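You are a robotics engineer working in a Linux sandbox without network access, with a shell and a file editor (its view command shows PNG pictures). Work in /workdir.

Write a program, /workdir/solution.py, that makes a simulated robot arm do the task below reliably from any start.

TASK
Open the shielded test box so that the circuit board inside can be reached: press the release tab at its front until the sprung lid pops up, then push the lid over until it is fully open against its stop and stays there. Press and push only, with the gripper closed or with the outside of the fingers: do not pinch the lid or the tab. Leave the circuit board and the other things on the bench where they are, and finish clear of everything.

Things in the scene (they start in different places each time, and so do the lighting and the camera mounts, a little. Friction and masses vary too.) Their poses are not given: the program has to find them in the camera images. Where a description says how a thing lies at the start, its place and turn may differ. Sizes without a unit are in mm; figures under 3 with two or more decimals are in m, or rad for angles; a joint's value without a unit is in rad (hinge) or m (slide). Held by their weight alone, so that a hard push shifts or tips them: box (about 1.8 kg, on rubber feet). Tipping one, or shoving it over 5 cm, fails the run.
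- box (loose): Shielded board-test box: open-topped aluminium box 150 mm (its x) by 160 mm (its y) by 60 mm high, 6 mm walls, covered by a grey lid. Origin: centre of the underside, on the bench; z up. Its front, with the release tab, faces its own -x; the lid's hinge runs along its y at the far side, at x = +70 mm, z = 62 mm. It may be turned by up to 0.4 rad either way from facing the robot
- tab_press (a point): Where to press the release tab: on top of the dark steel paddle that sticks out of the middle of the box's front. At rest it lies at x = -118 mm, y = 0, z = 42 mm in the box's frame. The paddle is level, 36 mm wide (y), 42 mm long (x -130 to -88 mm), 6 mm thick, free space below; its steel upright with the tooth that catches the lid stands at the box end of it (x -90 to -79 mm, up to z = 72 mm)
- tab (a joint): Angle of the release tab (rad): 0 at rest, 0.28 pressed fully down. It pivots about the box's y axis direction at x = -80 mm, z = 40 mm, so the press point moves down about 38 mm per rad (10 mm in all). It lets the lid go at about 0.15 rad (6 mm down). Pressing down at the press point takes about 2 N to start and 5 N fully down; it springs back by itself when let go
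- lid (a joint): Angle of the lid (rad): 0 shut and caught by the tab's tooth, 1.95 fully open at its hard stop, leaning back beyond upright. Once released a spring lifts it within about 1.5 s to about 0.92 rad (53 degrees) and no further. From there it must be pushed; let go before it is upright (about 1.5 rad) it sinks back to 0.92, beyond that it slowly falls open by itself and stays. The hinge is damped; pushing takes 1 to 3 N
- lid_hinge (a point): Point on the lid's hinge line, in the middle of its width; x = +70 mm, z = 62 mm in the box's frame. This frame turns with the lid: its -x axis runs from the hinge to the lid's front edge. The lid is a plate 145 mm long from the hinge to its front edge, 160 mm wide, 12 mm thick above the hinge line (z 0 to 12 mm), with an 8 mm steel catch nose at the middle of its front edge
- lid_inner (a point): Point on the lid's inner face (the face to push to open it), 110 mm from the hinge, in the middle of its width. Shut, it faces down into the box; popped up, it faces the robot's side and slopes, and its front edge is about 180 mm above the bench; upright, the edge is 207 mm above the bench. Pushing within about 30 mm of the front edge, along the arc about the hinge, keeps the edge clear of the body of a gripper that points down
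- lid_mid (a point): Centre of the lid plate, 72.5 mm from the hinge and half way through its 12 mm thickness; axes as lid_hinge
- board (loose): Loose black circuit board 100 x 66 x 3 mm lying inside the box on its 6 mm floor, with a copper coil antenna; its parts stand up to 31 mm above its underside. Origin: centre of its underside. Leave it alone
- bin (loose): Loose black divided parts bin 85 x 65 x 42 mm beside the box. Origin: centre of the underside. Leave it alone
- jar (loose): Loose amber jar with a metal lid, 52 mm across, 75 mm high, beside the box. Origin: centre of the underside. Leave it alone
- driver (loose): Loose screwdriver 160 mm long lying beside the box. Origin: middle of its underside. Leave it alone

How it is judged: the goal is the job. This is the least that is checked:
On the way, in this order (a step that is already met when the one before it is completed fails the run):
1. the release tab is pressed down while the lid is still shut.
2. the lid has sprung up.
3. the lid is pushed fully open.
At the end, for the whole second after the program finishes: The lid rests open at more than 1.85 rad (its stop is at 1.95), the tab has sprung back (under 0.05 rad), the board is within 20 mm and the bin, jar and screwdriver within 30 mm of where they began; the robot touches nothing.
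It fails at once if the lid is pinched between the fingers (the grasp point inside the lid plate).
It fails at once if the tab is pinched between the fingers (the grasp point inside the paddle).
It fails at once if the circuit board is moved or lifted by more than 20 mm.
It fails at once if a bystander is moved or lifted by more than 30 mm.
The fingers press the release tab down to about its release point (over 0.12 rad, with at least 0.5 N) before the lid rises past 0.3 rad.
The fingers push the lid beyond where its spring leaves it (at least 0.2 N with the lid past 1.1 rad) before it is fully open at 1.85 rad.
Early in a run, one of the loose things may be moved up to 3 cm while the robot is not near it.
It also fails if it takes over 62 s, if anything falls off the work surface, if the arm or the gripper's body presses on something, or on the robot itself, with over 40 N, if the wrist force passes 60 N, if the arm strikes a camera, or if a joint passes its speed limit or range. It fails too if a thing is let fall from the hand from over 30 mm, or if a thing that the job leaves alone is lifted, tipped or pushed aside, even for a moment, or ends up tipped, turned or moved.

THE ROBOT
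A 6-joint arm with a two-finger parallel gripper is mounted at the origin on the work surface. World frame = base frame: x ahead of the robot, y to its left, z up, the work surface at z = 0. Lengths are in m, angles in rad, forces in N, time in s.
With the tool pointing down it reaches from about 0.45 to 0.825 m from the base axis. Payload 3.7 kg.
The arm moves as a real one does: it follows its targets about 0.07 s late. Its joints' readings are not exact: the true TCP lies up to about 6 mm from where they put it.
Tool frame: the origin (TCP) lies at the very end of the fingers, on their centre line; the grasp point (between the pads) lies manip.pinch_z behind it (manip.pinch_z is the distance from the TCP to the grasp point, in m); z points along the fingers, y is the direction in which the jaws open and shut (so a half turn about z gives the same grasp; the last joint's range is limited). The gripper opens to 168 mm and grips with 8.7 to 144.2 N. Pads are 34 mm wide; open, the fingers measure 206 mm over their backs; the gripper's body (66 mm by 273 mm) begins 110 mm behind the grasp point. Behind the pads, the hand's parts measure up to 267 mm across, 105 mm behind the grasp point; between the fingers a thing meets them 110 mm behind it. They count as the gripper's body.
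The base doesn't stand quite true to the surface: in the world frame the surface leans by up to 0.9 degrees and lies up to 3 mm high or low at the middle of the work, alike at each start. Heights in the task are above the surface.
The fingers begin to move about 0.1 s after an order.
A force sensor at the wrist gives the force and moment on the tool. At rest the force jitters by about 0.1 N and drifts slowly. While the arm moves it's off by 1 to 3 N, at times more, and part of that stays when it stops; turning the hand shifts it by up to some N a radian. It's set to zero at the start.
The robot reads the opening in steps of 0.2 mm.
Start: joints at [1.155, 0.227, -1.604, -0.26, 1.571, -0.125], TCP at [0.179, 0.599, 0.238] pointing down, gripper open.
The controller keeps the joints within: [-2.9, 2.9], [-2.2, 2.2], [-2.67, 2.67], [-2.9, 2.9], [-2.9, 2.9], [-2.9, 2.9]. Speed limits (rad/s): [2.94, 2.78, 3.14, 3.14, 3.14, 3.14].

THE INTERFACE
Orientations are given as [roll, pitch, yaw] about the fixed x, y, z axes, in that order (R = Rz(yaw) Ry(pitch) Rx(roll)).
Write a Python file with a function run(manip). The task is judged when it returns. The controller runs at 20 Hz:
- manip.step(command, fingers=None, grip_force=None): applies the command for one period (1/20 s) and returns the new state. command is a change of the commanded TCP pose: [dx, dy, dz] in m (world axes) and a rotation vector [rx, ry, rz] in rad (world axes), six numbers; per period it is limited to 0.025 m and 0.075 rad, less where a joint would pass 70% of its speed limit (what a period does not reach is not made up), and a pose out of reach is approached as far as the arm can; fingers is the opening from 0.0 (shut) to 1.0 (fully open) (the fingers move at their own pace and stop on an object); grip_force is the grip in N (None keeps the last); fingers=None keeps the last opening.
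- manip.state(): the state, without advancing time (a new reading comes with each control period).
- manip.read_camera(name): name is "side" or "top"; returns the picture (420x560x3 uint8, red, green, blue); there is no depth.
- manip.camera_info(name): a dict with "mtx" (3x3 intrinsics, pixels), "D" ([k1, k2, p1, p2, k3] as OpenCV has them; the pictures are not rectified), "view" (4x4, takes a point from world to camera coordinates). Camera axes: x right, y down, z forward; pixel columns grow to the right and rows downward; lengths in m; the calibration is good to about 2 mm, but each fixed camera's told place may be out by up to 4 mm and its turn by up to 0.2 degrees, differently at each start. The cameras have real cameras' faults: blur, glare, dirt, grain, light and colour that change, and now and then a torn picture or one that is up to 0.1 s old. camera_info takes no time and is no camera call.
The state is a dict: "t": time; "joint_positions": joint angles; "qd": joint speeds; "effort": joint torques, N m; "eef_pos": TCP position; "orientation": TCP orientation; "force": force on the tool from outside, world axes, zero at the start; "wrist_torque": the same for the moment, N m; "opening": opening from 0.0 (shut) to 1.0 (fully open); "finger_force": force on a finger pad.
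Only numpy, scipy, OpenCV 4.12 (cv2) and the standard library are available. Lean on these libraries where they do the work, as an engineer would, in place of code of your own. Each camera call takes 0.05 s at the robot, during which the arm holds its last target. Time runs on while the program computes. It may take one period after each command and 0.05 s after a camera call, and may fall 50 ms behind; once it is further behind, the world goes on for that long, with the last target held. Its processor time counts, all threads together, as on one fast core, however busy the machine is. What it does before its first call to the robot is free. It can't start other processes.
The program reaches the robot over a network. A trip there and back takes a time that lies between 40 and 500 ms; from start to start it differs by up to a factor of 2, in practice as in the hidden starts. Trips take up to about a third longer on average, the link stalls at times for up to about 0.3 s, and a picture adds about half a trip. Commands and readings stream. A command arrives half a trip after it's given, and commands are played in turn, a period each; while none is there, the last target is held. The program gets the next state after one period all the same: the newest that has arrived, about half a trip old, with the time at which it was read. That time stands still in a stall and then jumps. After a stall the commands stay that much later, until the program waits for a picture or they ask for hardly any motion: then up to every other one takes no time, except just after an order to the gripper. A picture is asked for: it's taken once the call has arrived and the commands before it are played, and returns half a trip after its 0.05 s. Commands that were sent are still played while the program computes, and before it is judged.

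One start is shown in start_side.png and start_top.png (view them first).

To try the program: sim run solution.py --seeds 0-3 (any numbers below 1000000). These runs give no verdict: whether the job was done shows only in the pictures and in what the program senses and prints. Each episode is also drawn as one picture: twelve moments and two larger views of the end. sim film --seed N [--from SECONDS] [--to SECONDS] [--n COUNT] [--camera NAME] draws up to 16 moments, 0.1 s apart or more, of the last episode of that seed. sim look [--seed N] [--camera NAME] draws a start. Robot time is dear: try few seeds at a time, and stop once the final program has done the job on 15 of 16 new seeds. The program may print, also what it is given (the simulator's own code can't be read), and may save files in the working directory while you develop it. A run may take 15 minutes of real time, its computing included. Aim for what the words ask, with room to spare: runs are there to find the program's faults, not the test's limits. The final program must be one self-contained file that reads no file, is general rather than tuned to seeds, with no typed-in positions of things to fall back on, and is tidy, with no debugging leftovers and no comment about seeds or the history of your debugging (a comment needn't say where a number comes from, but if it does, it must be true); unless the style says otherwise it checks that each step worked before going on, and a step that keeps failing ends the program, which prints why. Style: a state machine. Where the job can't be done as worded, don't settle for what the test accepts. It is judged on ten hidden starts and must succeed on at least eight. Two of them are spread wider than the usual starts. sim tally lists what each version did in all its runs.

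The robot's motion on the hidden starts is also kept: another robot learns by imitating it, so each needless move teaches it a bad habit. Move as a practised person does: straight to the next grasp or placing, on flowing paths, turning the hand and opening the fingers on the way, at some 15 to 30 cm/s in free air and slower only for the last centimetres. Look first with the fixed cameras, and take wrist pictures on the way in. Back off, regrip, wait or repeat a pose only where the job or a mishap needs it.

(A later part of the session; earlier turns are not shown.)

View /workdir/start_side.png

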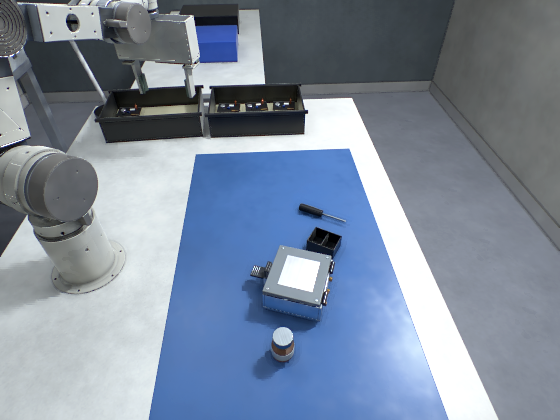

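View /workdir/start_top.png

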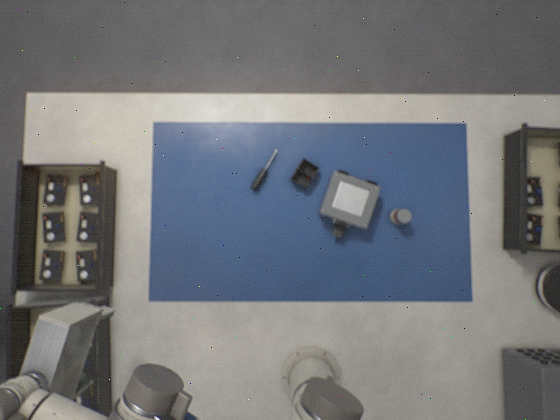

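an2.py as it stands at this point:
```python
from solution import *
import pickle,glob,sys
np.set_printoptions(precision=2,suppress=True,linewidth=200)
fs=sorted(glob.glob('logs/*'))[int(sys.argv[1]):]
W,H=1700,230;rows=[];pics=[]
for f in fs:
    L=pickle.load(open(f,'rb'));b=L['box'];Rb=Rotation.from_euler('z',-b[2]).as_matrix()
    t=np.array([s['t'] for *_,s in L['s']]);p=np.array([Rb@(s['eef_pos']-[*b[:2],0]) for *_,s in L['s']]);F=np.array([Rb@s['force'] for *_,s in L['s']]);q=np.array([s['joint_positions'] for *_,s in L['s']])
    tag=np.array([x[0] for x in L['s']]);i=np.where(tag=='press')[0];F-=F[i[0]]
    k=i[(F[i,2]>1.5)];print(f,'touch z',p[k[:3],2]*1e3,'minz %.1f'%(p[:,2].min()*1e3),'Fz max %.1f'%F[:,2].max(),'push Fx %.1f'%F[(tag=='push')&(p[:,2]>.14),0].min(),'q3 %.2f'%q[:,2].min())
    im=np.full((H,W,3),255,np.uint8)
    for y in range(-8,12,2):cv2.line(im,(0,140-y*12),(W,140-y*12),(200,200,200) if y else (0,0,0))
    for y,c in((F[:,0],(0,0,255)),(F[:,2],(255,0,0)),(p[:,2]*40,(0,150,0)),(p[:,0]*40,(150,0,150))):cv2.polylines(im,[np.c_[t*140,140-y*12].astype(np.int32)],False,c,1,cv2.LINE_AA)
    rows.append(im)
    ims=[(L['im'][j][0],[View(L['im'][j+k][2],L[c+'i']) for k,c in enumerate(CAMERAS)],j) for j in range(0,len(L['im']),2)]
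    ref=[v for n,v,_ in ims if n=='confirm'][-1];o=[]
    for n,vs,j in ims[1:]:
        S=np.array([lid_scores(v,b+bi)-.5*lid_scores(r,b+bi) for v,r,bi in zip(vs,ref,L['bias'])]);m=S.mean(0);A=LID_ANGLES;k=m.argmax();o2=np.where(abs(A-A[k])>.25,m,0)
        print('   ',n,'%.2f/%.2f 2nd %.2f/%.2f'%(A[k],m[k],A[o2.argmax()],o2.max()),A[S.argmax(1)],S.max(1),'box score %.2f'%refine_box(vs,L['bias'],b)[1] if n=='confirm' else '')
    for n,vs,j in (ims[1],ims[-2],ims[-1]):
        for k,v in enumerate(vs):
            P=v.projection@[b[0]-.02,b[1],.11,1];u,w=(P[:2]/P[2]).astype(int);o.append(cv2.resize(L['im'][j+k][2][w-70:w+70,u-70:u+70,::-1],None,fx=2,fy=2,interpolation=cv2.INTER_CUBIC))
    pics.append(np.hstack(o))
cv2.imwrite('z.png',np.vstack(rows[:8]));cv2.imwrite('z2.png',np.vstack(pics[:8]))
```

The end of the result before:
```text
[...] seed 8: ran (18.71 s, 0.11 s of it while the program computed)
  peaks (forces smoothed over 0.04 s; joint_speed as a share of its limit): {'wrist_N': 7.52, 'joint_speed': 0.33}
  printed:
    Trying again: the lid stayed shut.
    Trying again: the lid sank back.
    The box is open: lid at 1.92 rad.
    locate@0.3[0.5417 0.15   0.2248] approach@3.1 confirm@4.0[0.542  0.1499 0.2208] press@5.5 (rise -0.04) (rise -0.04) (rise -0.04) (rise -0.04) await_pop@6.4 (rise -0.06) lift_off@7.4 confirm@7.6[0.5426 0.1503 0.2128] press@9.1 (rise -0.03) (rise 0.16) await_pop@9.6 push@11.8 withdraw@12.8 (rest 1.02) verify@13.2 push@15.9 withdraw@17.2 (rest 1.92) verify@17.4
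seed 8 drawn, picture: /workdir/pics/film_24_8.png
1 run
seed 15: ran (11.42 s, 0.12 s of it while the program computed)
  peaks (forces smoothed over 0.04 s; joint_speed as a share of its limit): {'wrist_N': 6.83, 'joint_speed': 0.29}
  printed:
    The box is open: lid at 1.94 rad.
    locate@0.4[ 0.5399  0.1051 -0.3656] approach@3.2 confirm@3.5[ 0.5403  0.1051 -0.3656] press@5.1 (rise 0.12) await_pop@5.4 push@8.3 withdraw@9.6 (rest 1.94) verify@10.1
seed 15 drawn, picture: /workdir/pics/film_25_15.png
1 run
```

```bash
cd /workdir; sim film --seed 15 --from 4.6 --to 9.1 --n 16 --camera side
```

View /workdir/pics/film_24_8.png

```text
picture: /workdir/pics/part_0_15.png
```

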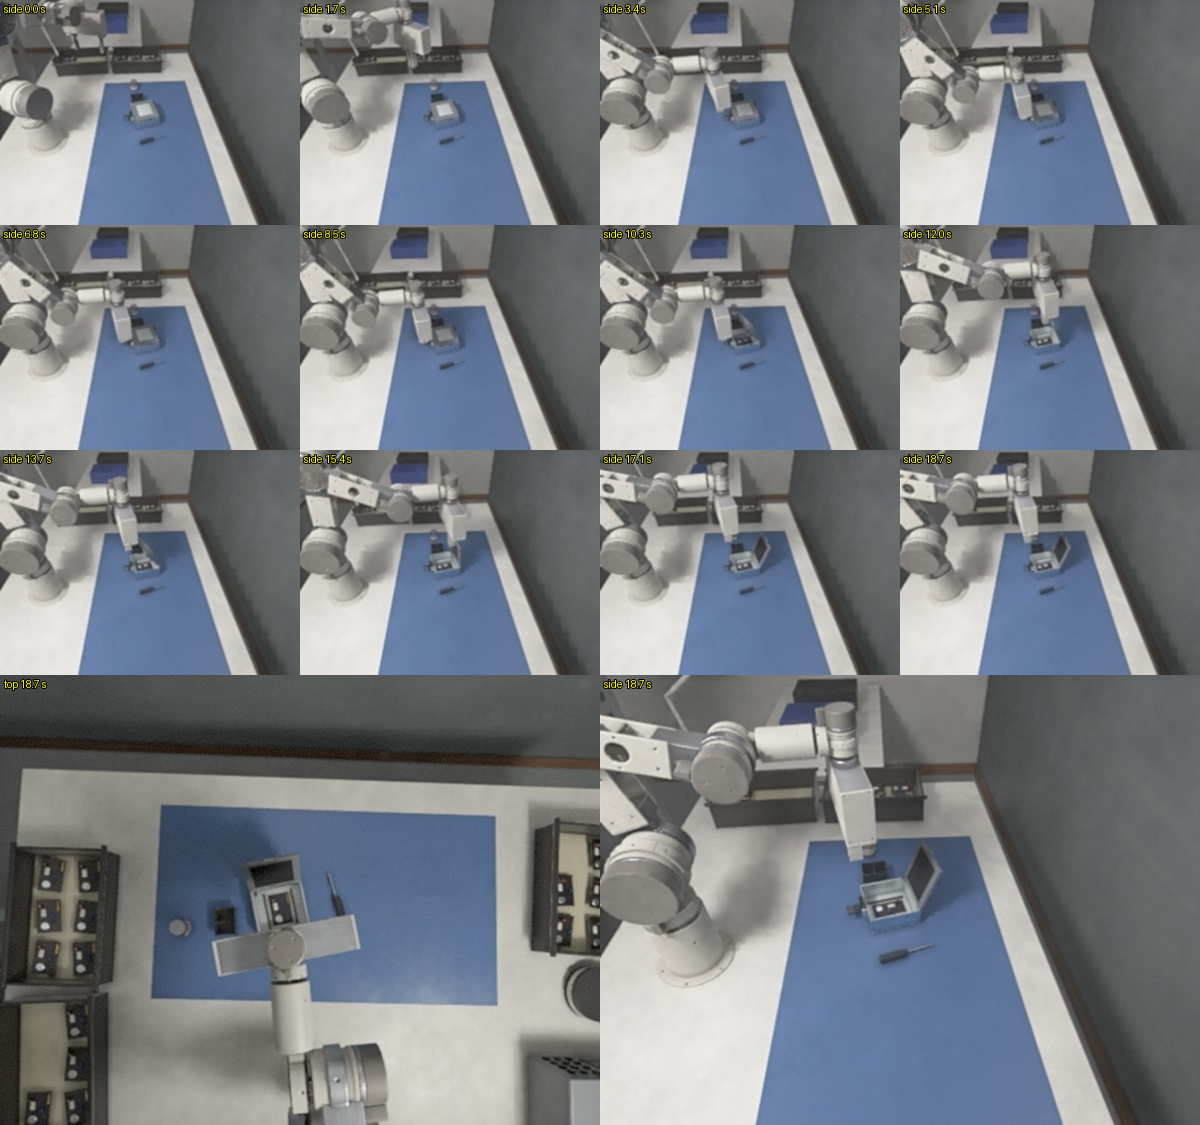

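View /workdir/pics/part_0_15.png

```bash
cd /workdir; sed -i 's/^import pickle,glob,sys/import pickle,glob,sys/' an2.py; python3 an2.py 6 | grep logs; sed -n '/^class BoxOpener/,$p' solution.py
```

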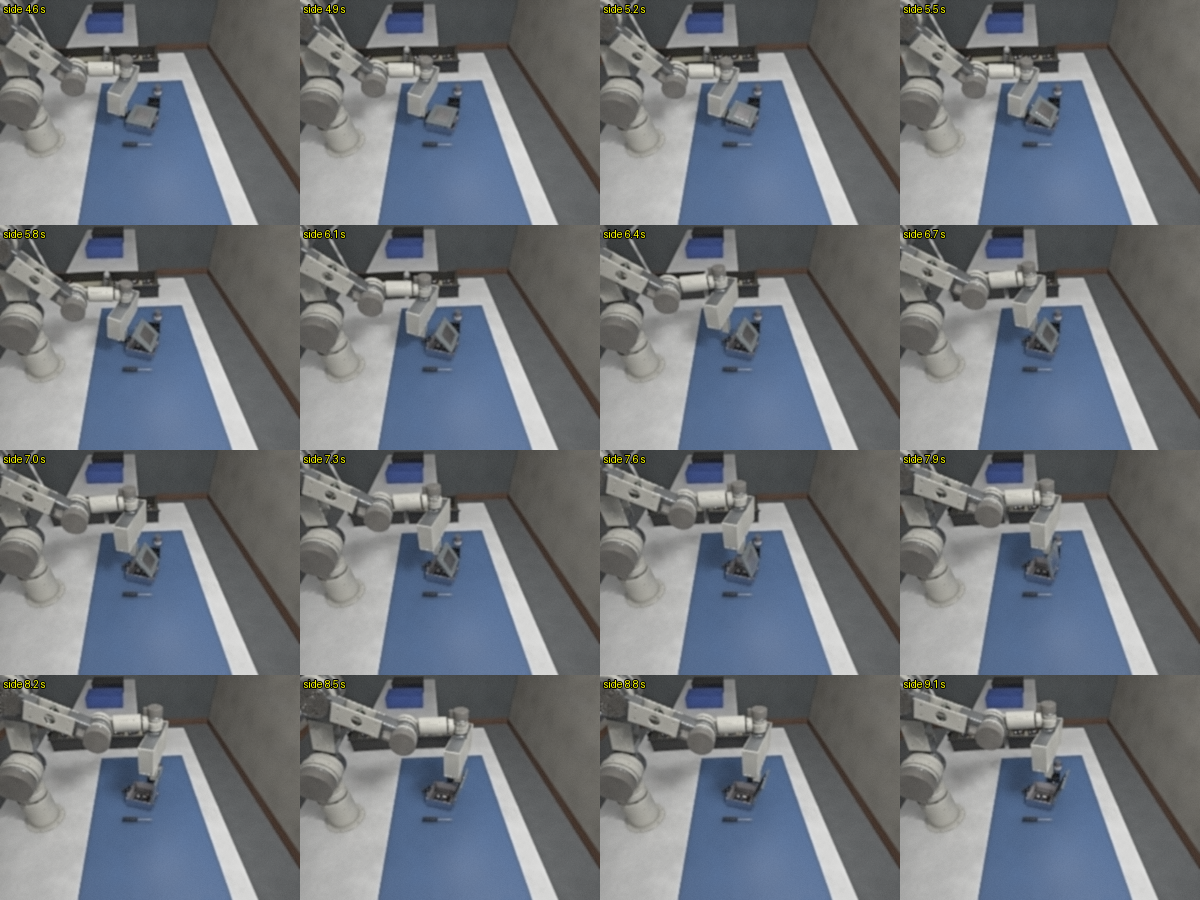

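```text
logs/r06_5425.pkl touch z [94.34 91.79 87.19] minz 35.5 Fz max 5.2 push Fx -3.9 q3 -2.53
logs/r07_5403.pkl touch z [94.62 42.64 41.54] minz 35.1 Fz max 6.4 push Fx -2.9 q3 -2.36
class BoxOpener:
    """State machine. Each state does one step, checks it, and returns the next state."""

    def __init__(self, manip):
        self.manip = manip
        self.arm = Arm(manip)
        self.box = None
        self.biases = None
        self.shut_views = None
        self.force_zero = None
        self.failures = {}

    def run(self):
        state = self.locate
        while state is not None:
            state = state()

    def retry(self, state, reason):
        """Go to `state` after a failure, unless the same failure keeps happening."""
        self.failures[reason] = self.failures.get(reason, 0) + 1
        if self.failures[reason] >= MAX_TRIES:
            raise StepFailed(reason)
        print(f"Trying again: {reason}.")
        return state

    def look(self):
        return [View(self.manip.read_camera(name), self.manip.camera_info(name)) for name in CAMERAS]

    def look_at_lid(self):
        return lid_evidence(self.look(), self.shut_views, self.biases, self.box)

    def lid_has_risen(self):
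        return rise_margin(self.look_at_lid()) > MIN_RISE_MARGIN

    def hand_at(self, x, z, lean=0.0):
        """Hand pose at (x, z) in the box's middle plane."""
        box_x, box_y, yaw = self.box
        return np.array([box_x + x * np.cos(yaw), box_y + x * np.sin(yaw), z, yaw, lean])

    def over_tab(self, z):
        """Hand pose over the paddle, leaning if the elbow would fold too far otherwise."""
        reach = np.hypot(*self.hand_at(PRESS_X, z)[:2])
        return self.hand_at(PRESS_X, z, np.clip(2.8 * (0.42 - reach), 0, 0.15))

    def against_lid(self, angle):
        """Hand pose that holds the lid at `angle`: by its nose until upright, then by its face."""
        height = NOSE_RADIUS * np.sin(angle) - PUSH_OVERLAP
        ahead = -NOSE_RADIUS * np.cos(angle) if angle < np.pi / 2 else -height / np.tan(angle)
        return self.hand_at(HINGE_X + ahead - FINGER_HALF_WIDTH, HINGE_Z + height)

    def locate(self):
        """Find the box in each camera; what they disagree by is their calibration bias."""
        views = self.look()
        rough = search_box(views, np.array([0.6, 0.0]), 1.0, np.arange(-1.04, 1.05, 0.08))
        boxes, scores = zip(*(refine_box([view], [0], rough) for view in views))
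        agree = np.all(abs(boxes[0] - boxes[1]) < [0.018, 0.022, 0.06])
        if np.mean(scores) < MIN_BOX_SCORE or not agree:
            return self.retry(self.locate, "the cameras do not show the box clearly")
        self.box = np.mean(boxes, axis=0)
        self.biases = boxes - self.box
        return self.approach

    def approach(self):
        """Swing round the base, staying high until over the tab."""
        start, goal = (np.r_[np.hypot(*pose[:2]), np.arctan2(pose[1], pose[0]), pose[2:]]
                       for pose in (self.arm.pose, self.over_tab(HOVER_Z)))
        u = np.linspace(0, 1, 25)[1:]
        radius, bearing, *rest = (start + (goal - start) * np.c_[u, u, u ** 5, u, u]).T
        self.arm.follow(np.column_stack([radius * np.cos(bearing), radius * np.sin(bearing), *rest]), FREE_SPEED)
        return self.confirm

    def confirm(self):
        """Look again before touching, as the box may have been moved meanwhile."""
        views = self.look()
        rough = search_box(views, self.box[:2], 0.32, self.box[2] + np.arange(-0.32, 0.33, 0.08))
        fits = [refine_box(views, self.biases, guess) for guess in (self.box, rough)]
        box, score = max(fits, key=lambda fit: fit[1])
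        if score < MIN_BOX_SCORE:
            return self.retry(self.confirm, "the box is not to be seen under the hand")
        self.box, self.shut_views = box, views
        hover = self.over_tab(HOVER_Z)
        if np.linalg.norm(hover[:3] - self.arm.pose[:3]) > 0.008:
            self.arm.follow([hover], FREE_SPEED)
        return self.press

    def press(self):
        """Come down on the paddle and press a set depth past the first touch."""
        arm = self.arm
        start, goal = arm.pose, self.over_tab(HOVER_Z)
        self.force_zero = self.manip.state()["force"]
        slow_z = PADDLE_Z + HEIGHT_DOUBT
        depth = PRESS_DEPTH + 0.002 * self.failures.get("the lid stayed shut", 0)
        touch_z, speed = None, 0.0
        for _ in range(round(8 / DT)):
            z, felt_z = arm.pose[2], arm.state["eef_pos"][2]
            force = arm.state["force"][2] - self.force_zero[2]
            if force < TOUCH_FORCE:
                touch_z = None
            elif touch_z is None:
                touch_z = felt_z
            touching = touch_z is not None and touch_z < slow_z + 0.005
            if force > PRESS_FORCE_LIMIT:
                arm.step(np.r_[arm.pose[:2], felt_z, arm.pose[3:]])
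                return self.await_pop
            if touching and z < touch_z - depth + 1e-4:
                return self.await_pop
            bottom = touch_z - depth if touching else PADDLE_Z - HEIGHT_DOUBT - depth
            if felt_z < bottom + 0.001:
                break
            # The readings come late, so near the paddle the target stays close to them.
            bottom = max(bottom, min(felt_z - MAX_LEAD, slow_z - MAX_LEAD / 2))
            speed = min(speed + ACCELERATION * DT, max(TOUCH_SPEED, 4.5 * (z - slow_z)))
            z = min(z, max(z - speed * DT, bottom))
            pose = start + (goal - start) * np.clip((start[2] - z) / 0.025, 0, 1)
            arm.step(np.r_[pose[:2], z, pose[3:]])
        return self.retry(self.lift_off, "the fingers did not feel the tab")

    def await_pop(self):
        """Hold the tab down until the lid is seen to rise."""
        for _ in range(4):
            if self.lid_has_risen():
                return self.push
        return self.retry(self.lift_off, "the lid stayed shut")

    def lift_off(self):
        """After a failed press, let go of the tab and see how things stand."""
        self.arm.follow([self.over_tab(HOVER_Z)], FREE_SPEED)
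        return self.push if self.lid_has_risen() else self.confirm

    def push(self):
        """In one sweep: off the tab, up to the lid's edge, and over along its arc."""
        arm = self.arm
        lead_in = []
        if arm.pose[2] < HINGE_Z:
            lead_in = [(self.over_tab(0.048), 0.05), (self.over_tab(0.070), 0.15)]
        if arm.pose[2] < HOVER_Z + 0.01:
            lead_in += [(self.hand_at(-0.108, 0.108), 0.2)]
        lead_in += [(self.hand_at(-0.072, 0.132), 0.16)]
        arc = [(self.against_lid(angle), MEET_SPEED if angle < LID_POPPED + 0.1 else PUSH_SPEED)
               for angle in np.linspace(LID_POPPED - 0.04, PUSH_END, 9)]
        forward = np.array([np.cos(self.box[2]), np.sin(self.box[2]), 0])
        resistance = {0.0: 0.0}

        def blocked():
            """Whether the last three readings all show too much resistance."""
            resistance[arm.state["t"]] = (self.force_zero - arm.state["force"]) @ forward
            return min(list(resistance.values())[-3:]) > PUSH_FORCE_LIMIT

        if not arm.follow(*zip(*lead_in, *arc), stop=blocked):
            print("The lid resisted; the push ends here.")
        return self.withdraw

    def withdraw(self):
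        """Back away from the lid and up, out of the way of the board and the cameras."""
        self.arm.follow([self.hand_at(-0.09, 0.235)], FREE_SPEED)
        return self.verify

    def verify(self):
        """Finish once the lid is seen resting on its stop."""
        for _ in range(4):
            angle = resting_angle(self.look_at_lid())
            if angle > LID_OPEN:
                print(f"The box is open: lid at {angle:.2f} rad.")
                return None
            if angle < LID_UPRIGHT:
                return self.retry(self.push, "the lid sank back")
            self.arm.hold(0.3)
        raise StepFailed("the lid is not seen on its stop")


def run(manip):
    try:
        BoxOpener(manip).run()
    except StepFailed as reason:
        print(f"Giving up: {reason}.")
```

```bash
cd /workdir; python3 - <<'E'
s=open('solution.py').read()
a='''            self.arm.follow([hover], FREE_SPEED)
        return self.press'''
assert a in s
s=s.replace(a,'''            self.arm.follow([hover], FREE_SPEED)
            return self.retry(self.confirm, "the box is not where it was")
        return self.press''')
s=s.replace('''    def look_at_lid(self):
''','''    def look_at_lid(self):
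''')
open('solution.py','w').write(s)
E
sim run solution.py --seeds 100-107
```

```text
seed 100: ran (11.44 s, 0.08 s of it while the program computed)
  peaks (forces smoothed over 0.04 s; joint_speed as a share of its limit): {'wrist_N': 6.1, 'joint_speed': 0.29}
  printed:
    The box is open: lid at 1.94 rad.
seed 101: ran (11.65 s, 0.09 s of it while the program computed)
  peaks (forces smoothed over 0.04 s; joint_speed as a share of its limit): {'wrist_N': 5.99, 'joint_speed': 0.33}
  printed:
    The box is open: lid at 1.94 rad.
seed 102: ran (11.68 s, 0.1 s of it while the program computed)
  peaks (forces smoothed over 0.04 s; joint_speed as a share of its limit): {'wrist_N': 6.95, 'joint_speed': 0.33}
  printed:
    The box is open: lid at 1.94 rad.
seed 103: ran (12.44 s, 0.09 s of it while the program computed)
  peaks (forces smoothed over 0.04 s; joint_speed as a share of its limit): {'wrist_N': 6.22, 'joint_speed': 0.3}
  printed:
    The box is open: lid at 1.94 rad.
seed 104: ran (11.42 s, 0.08 s of it while the program computed)
  peaks (forces smoothed over 0.04 s; joint_speed as a share of its limit): {'wrist_N': 5.65, 'joint_speed': 0.33}
  printed:
    The box is open: lid at 1.93 rad.
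seed 105: ran (11.34 s, 0.07 s of it while the program computed)
  peaks (forces smoothed over 0.04 s; joint_speed as a share of its limit): {'wrist_N': 6.96, 'joint_speed': 0.33}
  printed:
    The box is open: lid at 1.94 rad.
seed 106: ran (12.47 s, 0.09 s of it while the program computed)
  peaks (forces smoothed over 0.04 s; joint_speed as a share of its limit): {'wrist_N': 6.59, 'joint_speed': 0.32}
  printed:
    The box is open: lid at 1.93 rad.
seed 107: ran (12.32 s, 0.09 s of it while the program computed)
  peaks (forces smoothed over 0.04 s; joint_speed as a share of its limit): {'wrist_N': 7.37, 'joint_speed': 0.31}
  printed:
    The box is open: lid at 1.95 rad.
seed 100 drawn, picture: /workdir/pics/film_33_100.png
seed 101 drawn, picture: /workdir/pics/film_33_101.png
seed 102 drawn, picture: /workdir/pics/film_33_102.png
seed 103 drawn, picture: /workdir/pics/film_33_103.png
seed 104 drawn, picture: /workdir/pics/film_33_104.png
seed 105 drawn, picture: /workdir/pics/film_33_105.png
seed 106 drawn, picture: /workdir/pics/film_33_106.png
seed 107 drawn, picture: /workdir/pics/film_33_107.png
8 run
```

```bash
cd /workdir; sim run solution.py --seeds 108-115 | grep -v -e drawn -e printed; sim tally; python3 -c "
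import cv2,glob,numpy as np
T=[]
for s in range(100,116):
    im=cv2.imread(glob.glob(f'pics/film_*_{s}.png')[0])
    c=lambda x,y:cv2.resize(im[y+60:y+190,x+95:x+215],None,fx=2,fy=2,interpolation=cv2.INTER_CUBIC)
    t=np.hstack([c(0,0),im[795:1055,790:1030]]);cv2.putText(t,str(s),(5,20),0,.7,(0,255,255),2);T.append(t)
cv2.imwrite('z.png',np.vstack([np.hstack(T[i:i+4]) for i in range(0,16,4)]))"
```

View /workdir/z.png

```text
seed 108: ran (11.59 s, 0.1 s of it while the program computed)
  peaks (forces smoothed over 0.04 s; joint_speed as a share of its limit): {'wrist_N': 6.78, 'joint_speed': 0.3}
    The box is open: lid at 1.94 rad.
seed 109: ran (11.5 s, 0.1 s of it while the program computed)
  peaks (forces smoothed over 0.04 s; joint_speed as a share of its limit): {'wrist_N': 5.75, 'joint_speed': 0.29}
    The box is open: lid at 2.00 rad.
seed 110: ran (11.57 s, 0.1 s of it while the program computed)
  peaks (forces smoothed over 0.04 s; joint_speed as a share of its limit): {'wrist_N': 6.03, 'joint_speed': 0.32}
    The box is open: lid at 1.94 rad.
seed 111: ran (12.47 s, 0.1 s of it while the program computed)
  peaks (forces smoothed over 0.04 s; joint_speed as a share of its limit): {'wrist_N': 6.56, 'joint_speed': 0.3}
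    The box is open: lid at 1.94 rad.
seed 112: ran (11.6 s, 0.1 s of it while the program computed)
  peaks (forces smoothed over 0.04 s; joint_speed as a share of its limit): {'wrist_N': 6.86, 'joint_speed': 0.3}
    The box is open: lid at 1.94 rad.
seed 113: ran (12.52 s, 0.09 s of it while the program computed)
  peaks (forces smoothed over 0.04 s; joint_speed as a share of its limit): {'wrist_N': 6.75, 'joint_speed': 0.3}
    The box is open: lid at 1.95 rad.
seed 114: ran (12.65 s, 0.09 s of it while the program computed)
  peaks (forces smoothed over 0.04 s; joint_speed as a share of its limit): {'wrist_N': 5.96, 'joint_speed': 0.28}
    The box is open: lid at 1.96 rad.
seed 115: ran (11.62 s, 0.07 s of it while the program computed)
  peaks (forces smoothed over 0.04 s; joint_speed as a share of its limit): {'wrist_N': 6.41, 'joint_speed': 0.33}
    The box is open: lid at 1.94 rad.
8 run
version 1, cap.py: 2 runs, on seeds 0-1; peak wrist force 0 N, highest fall 0 mm, largest shift of a thing to be left alone 0 mm
version 2, cap.py: 14 runs, on seeds 2-15; peak wrist force 0 N, highest fall 0 mm, largest shift of a thing to be left alone 0 mm
version 3, ex.py: 1 runs, on seeds 10; peak wrist force 7 N, highest fall 0 mm, largest shift of a thing to be left alone 0 mm
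version 4, logged.py: 6 runs, on seeds 0-5; peak wrist force 7 N, highest fall 0 mm, largest shift of a thing to be left alone 0 mm
version 5, logged.py: 1 runs, on seeds 8; peak wrist force 8 N, highest fall 0 mm, largest shift of a thing to be left alone 0 mm
version 6, logged.py: 1 runs, on seeds 15; peak wrist force 7 N, highest fall 0 mm, largest shift of a thing to be left alone 0 mm
version 7, solution.py as it stands: 16 runs, on seeds 100-115; peak wrist force 7 N, highest fall 0 mm, largest shift of a thing to be left alone 0 mm
```

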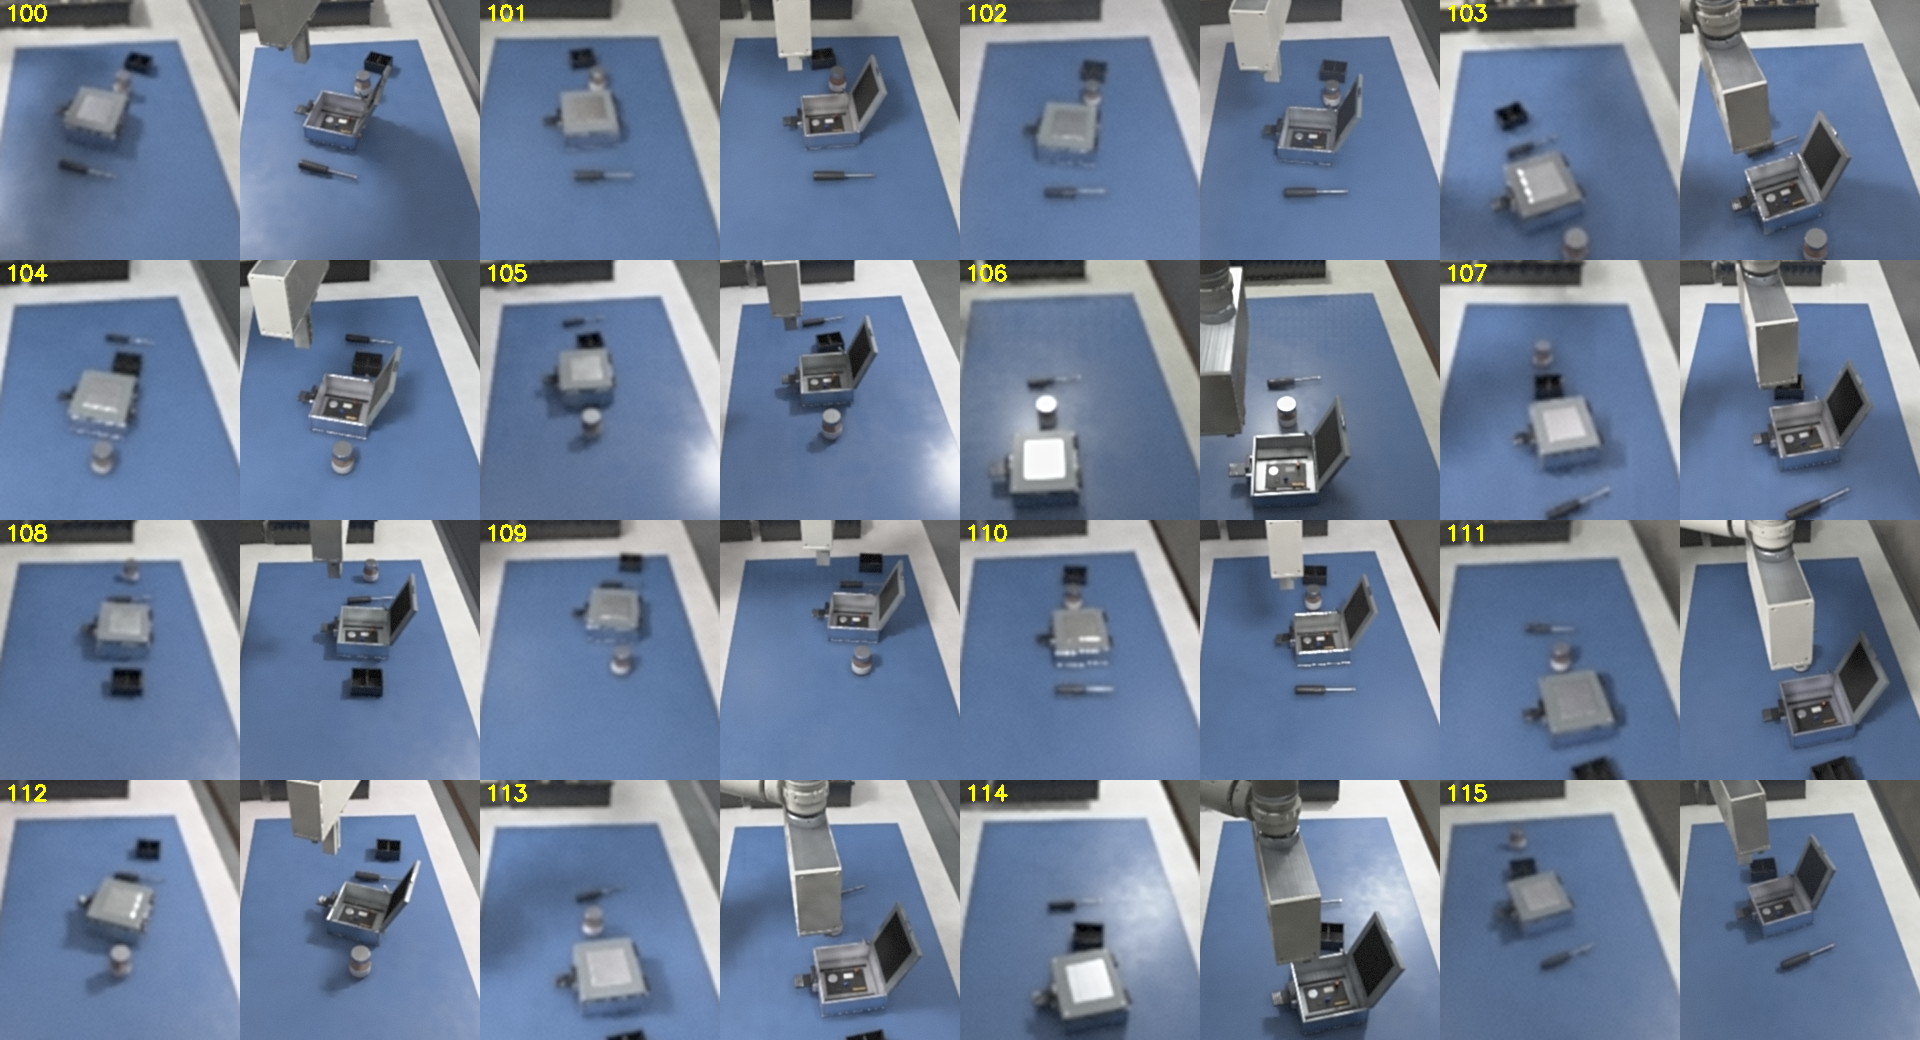

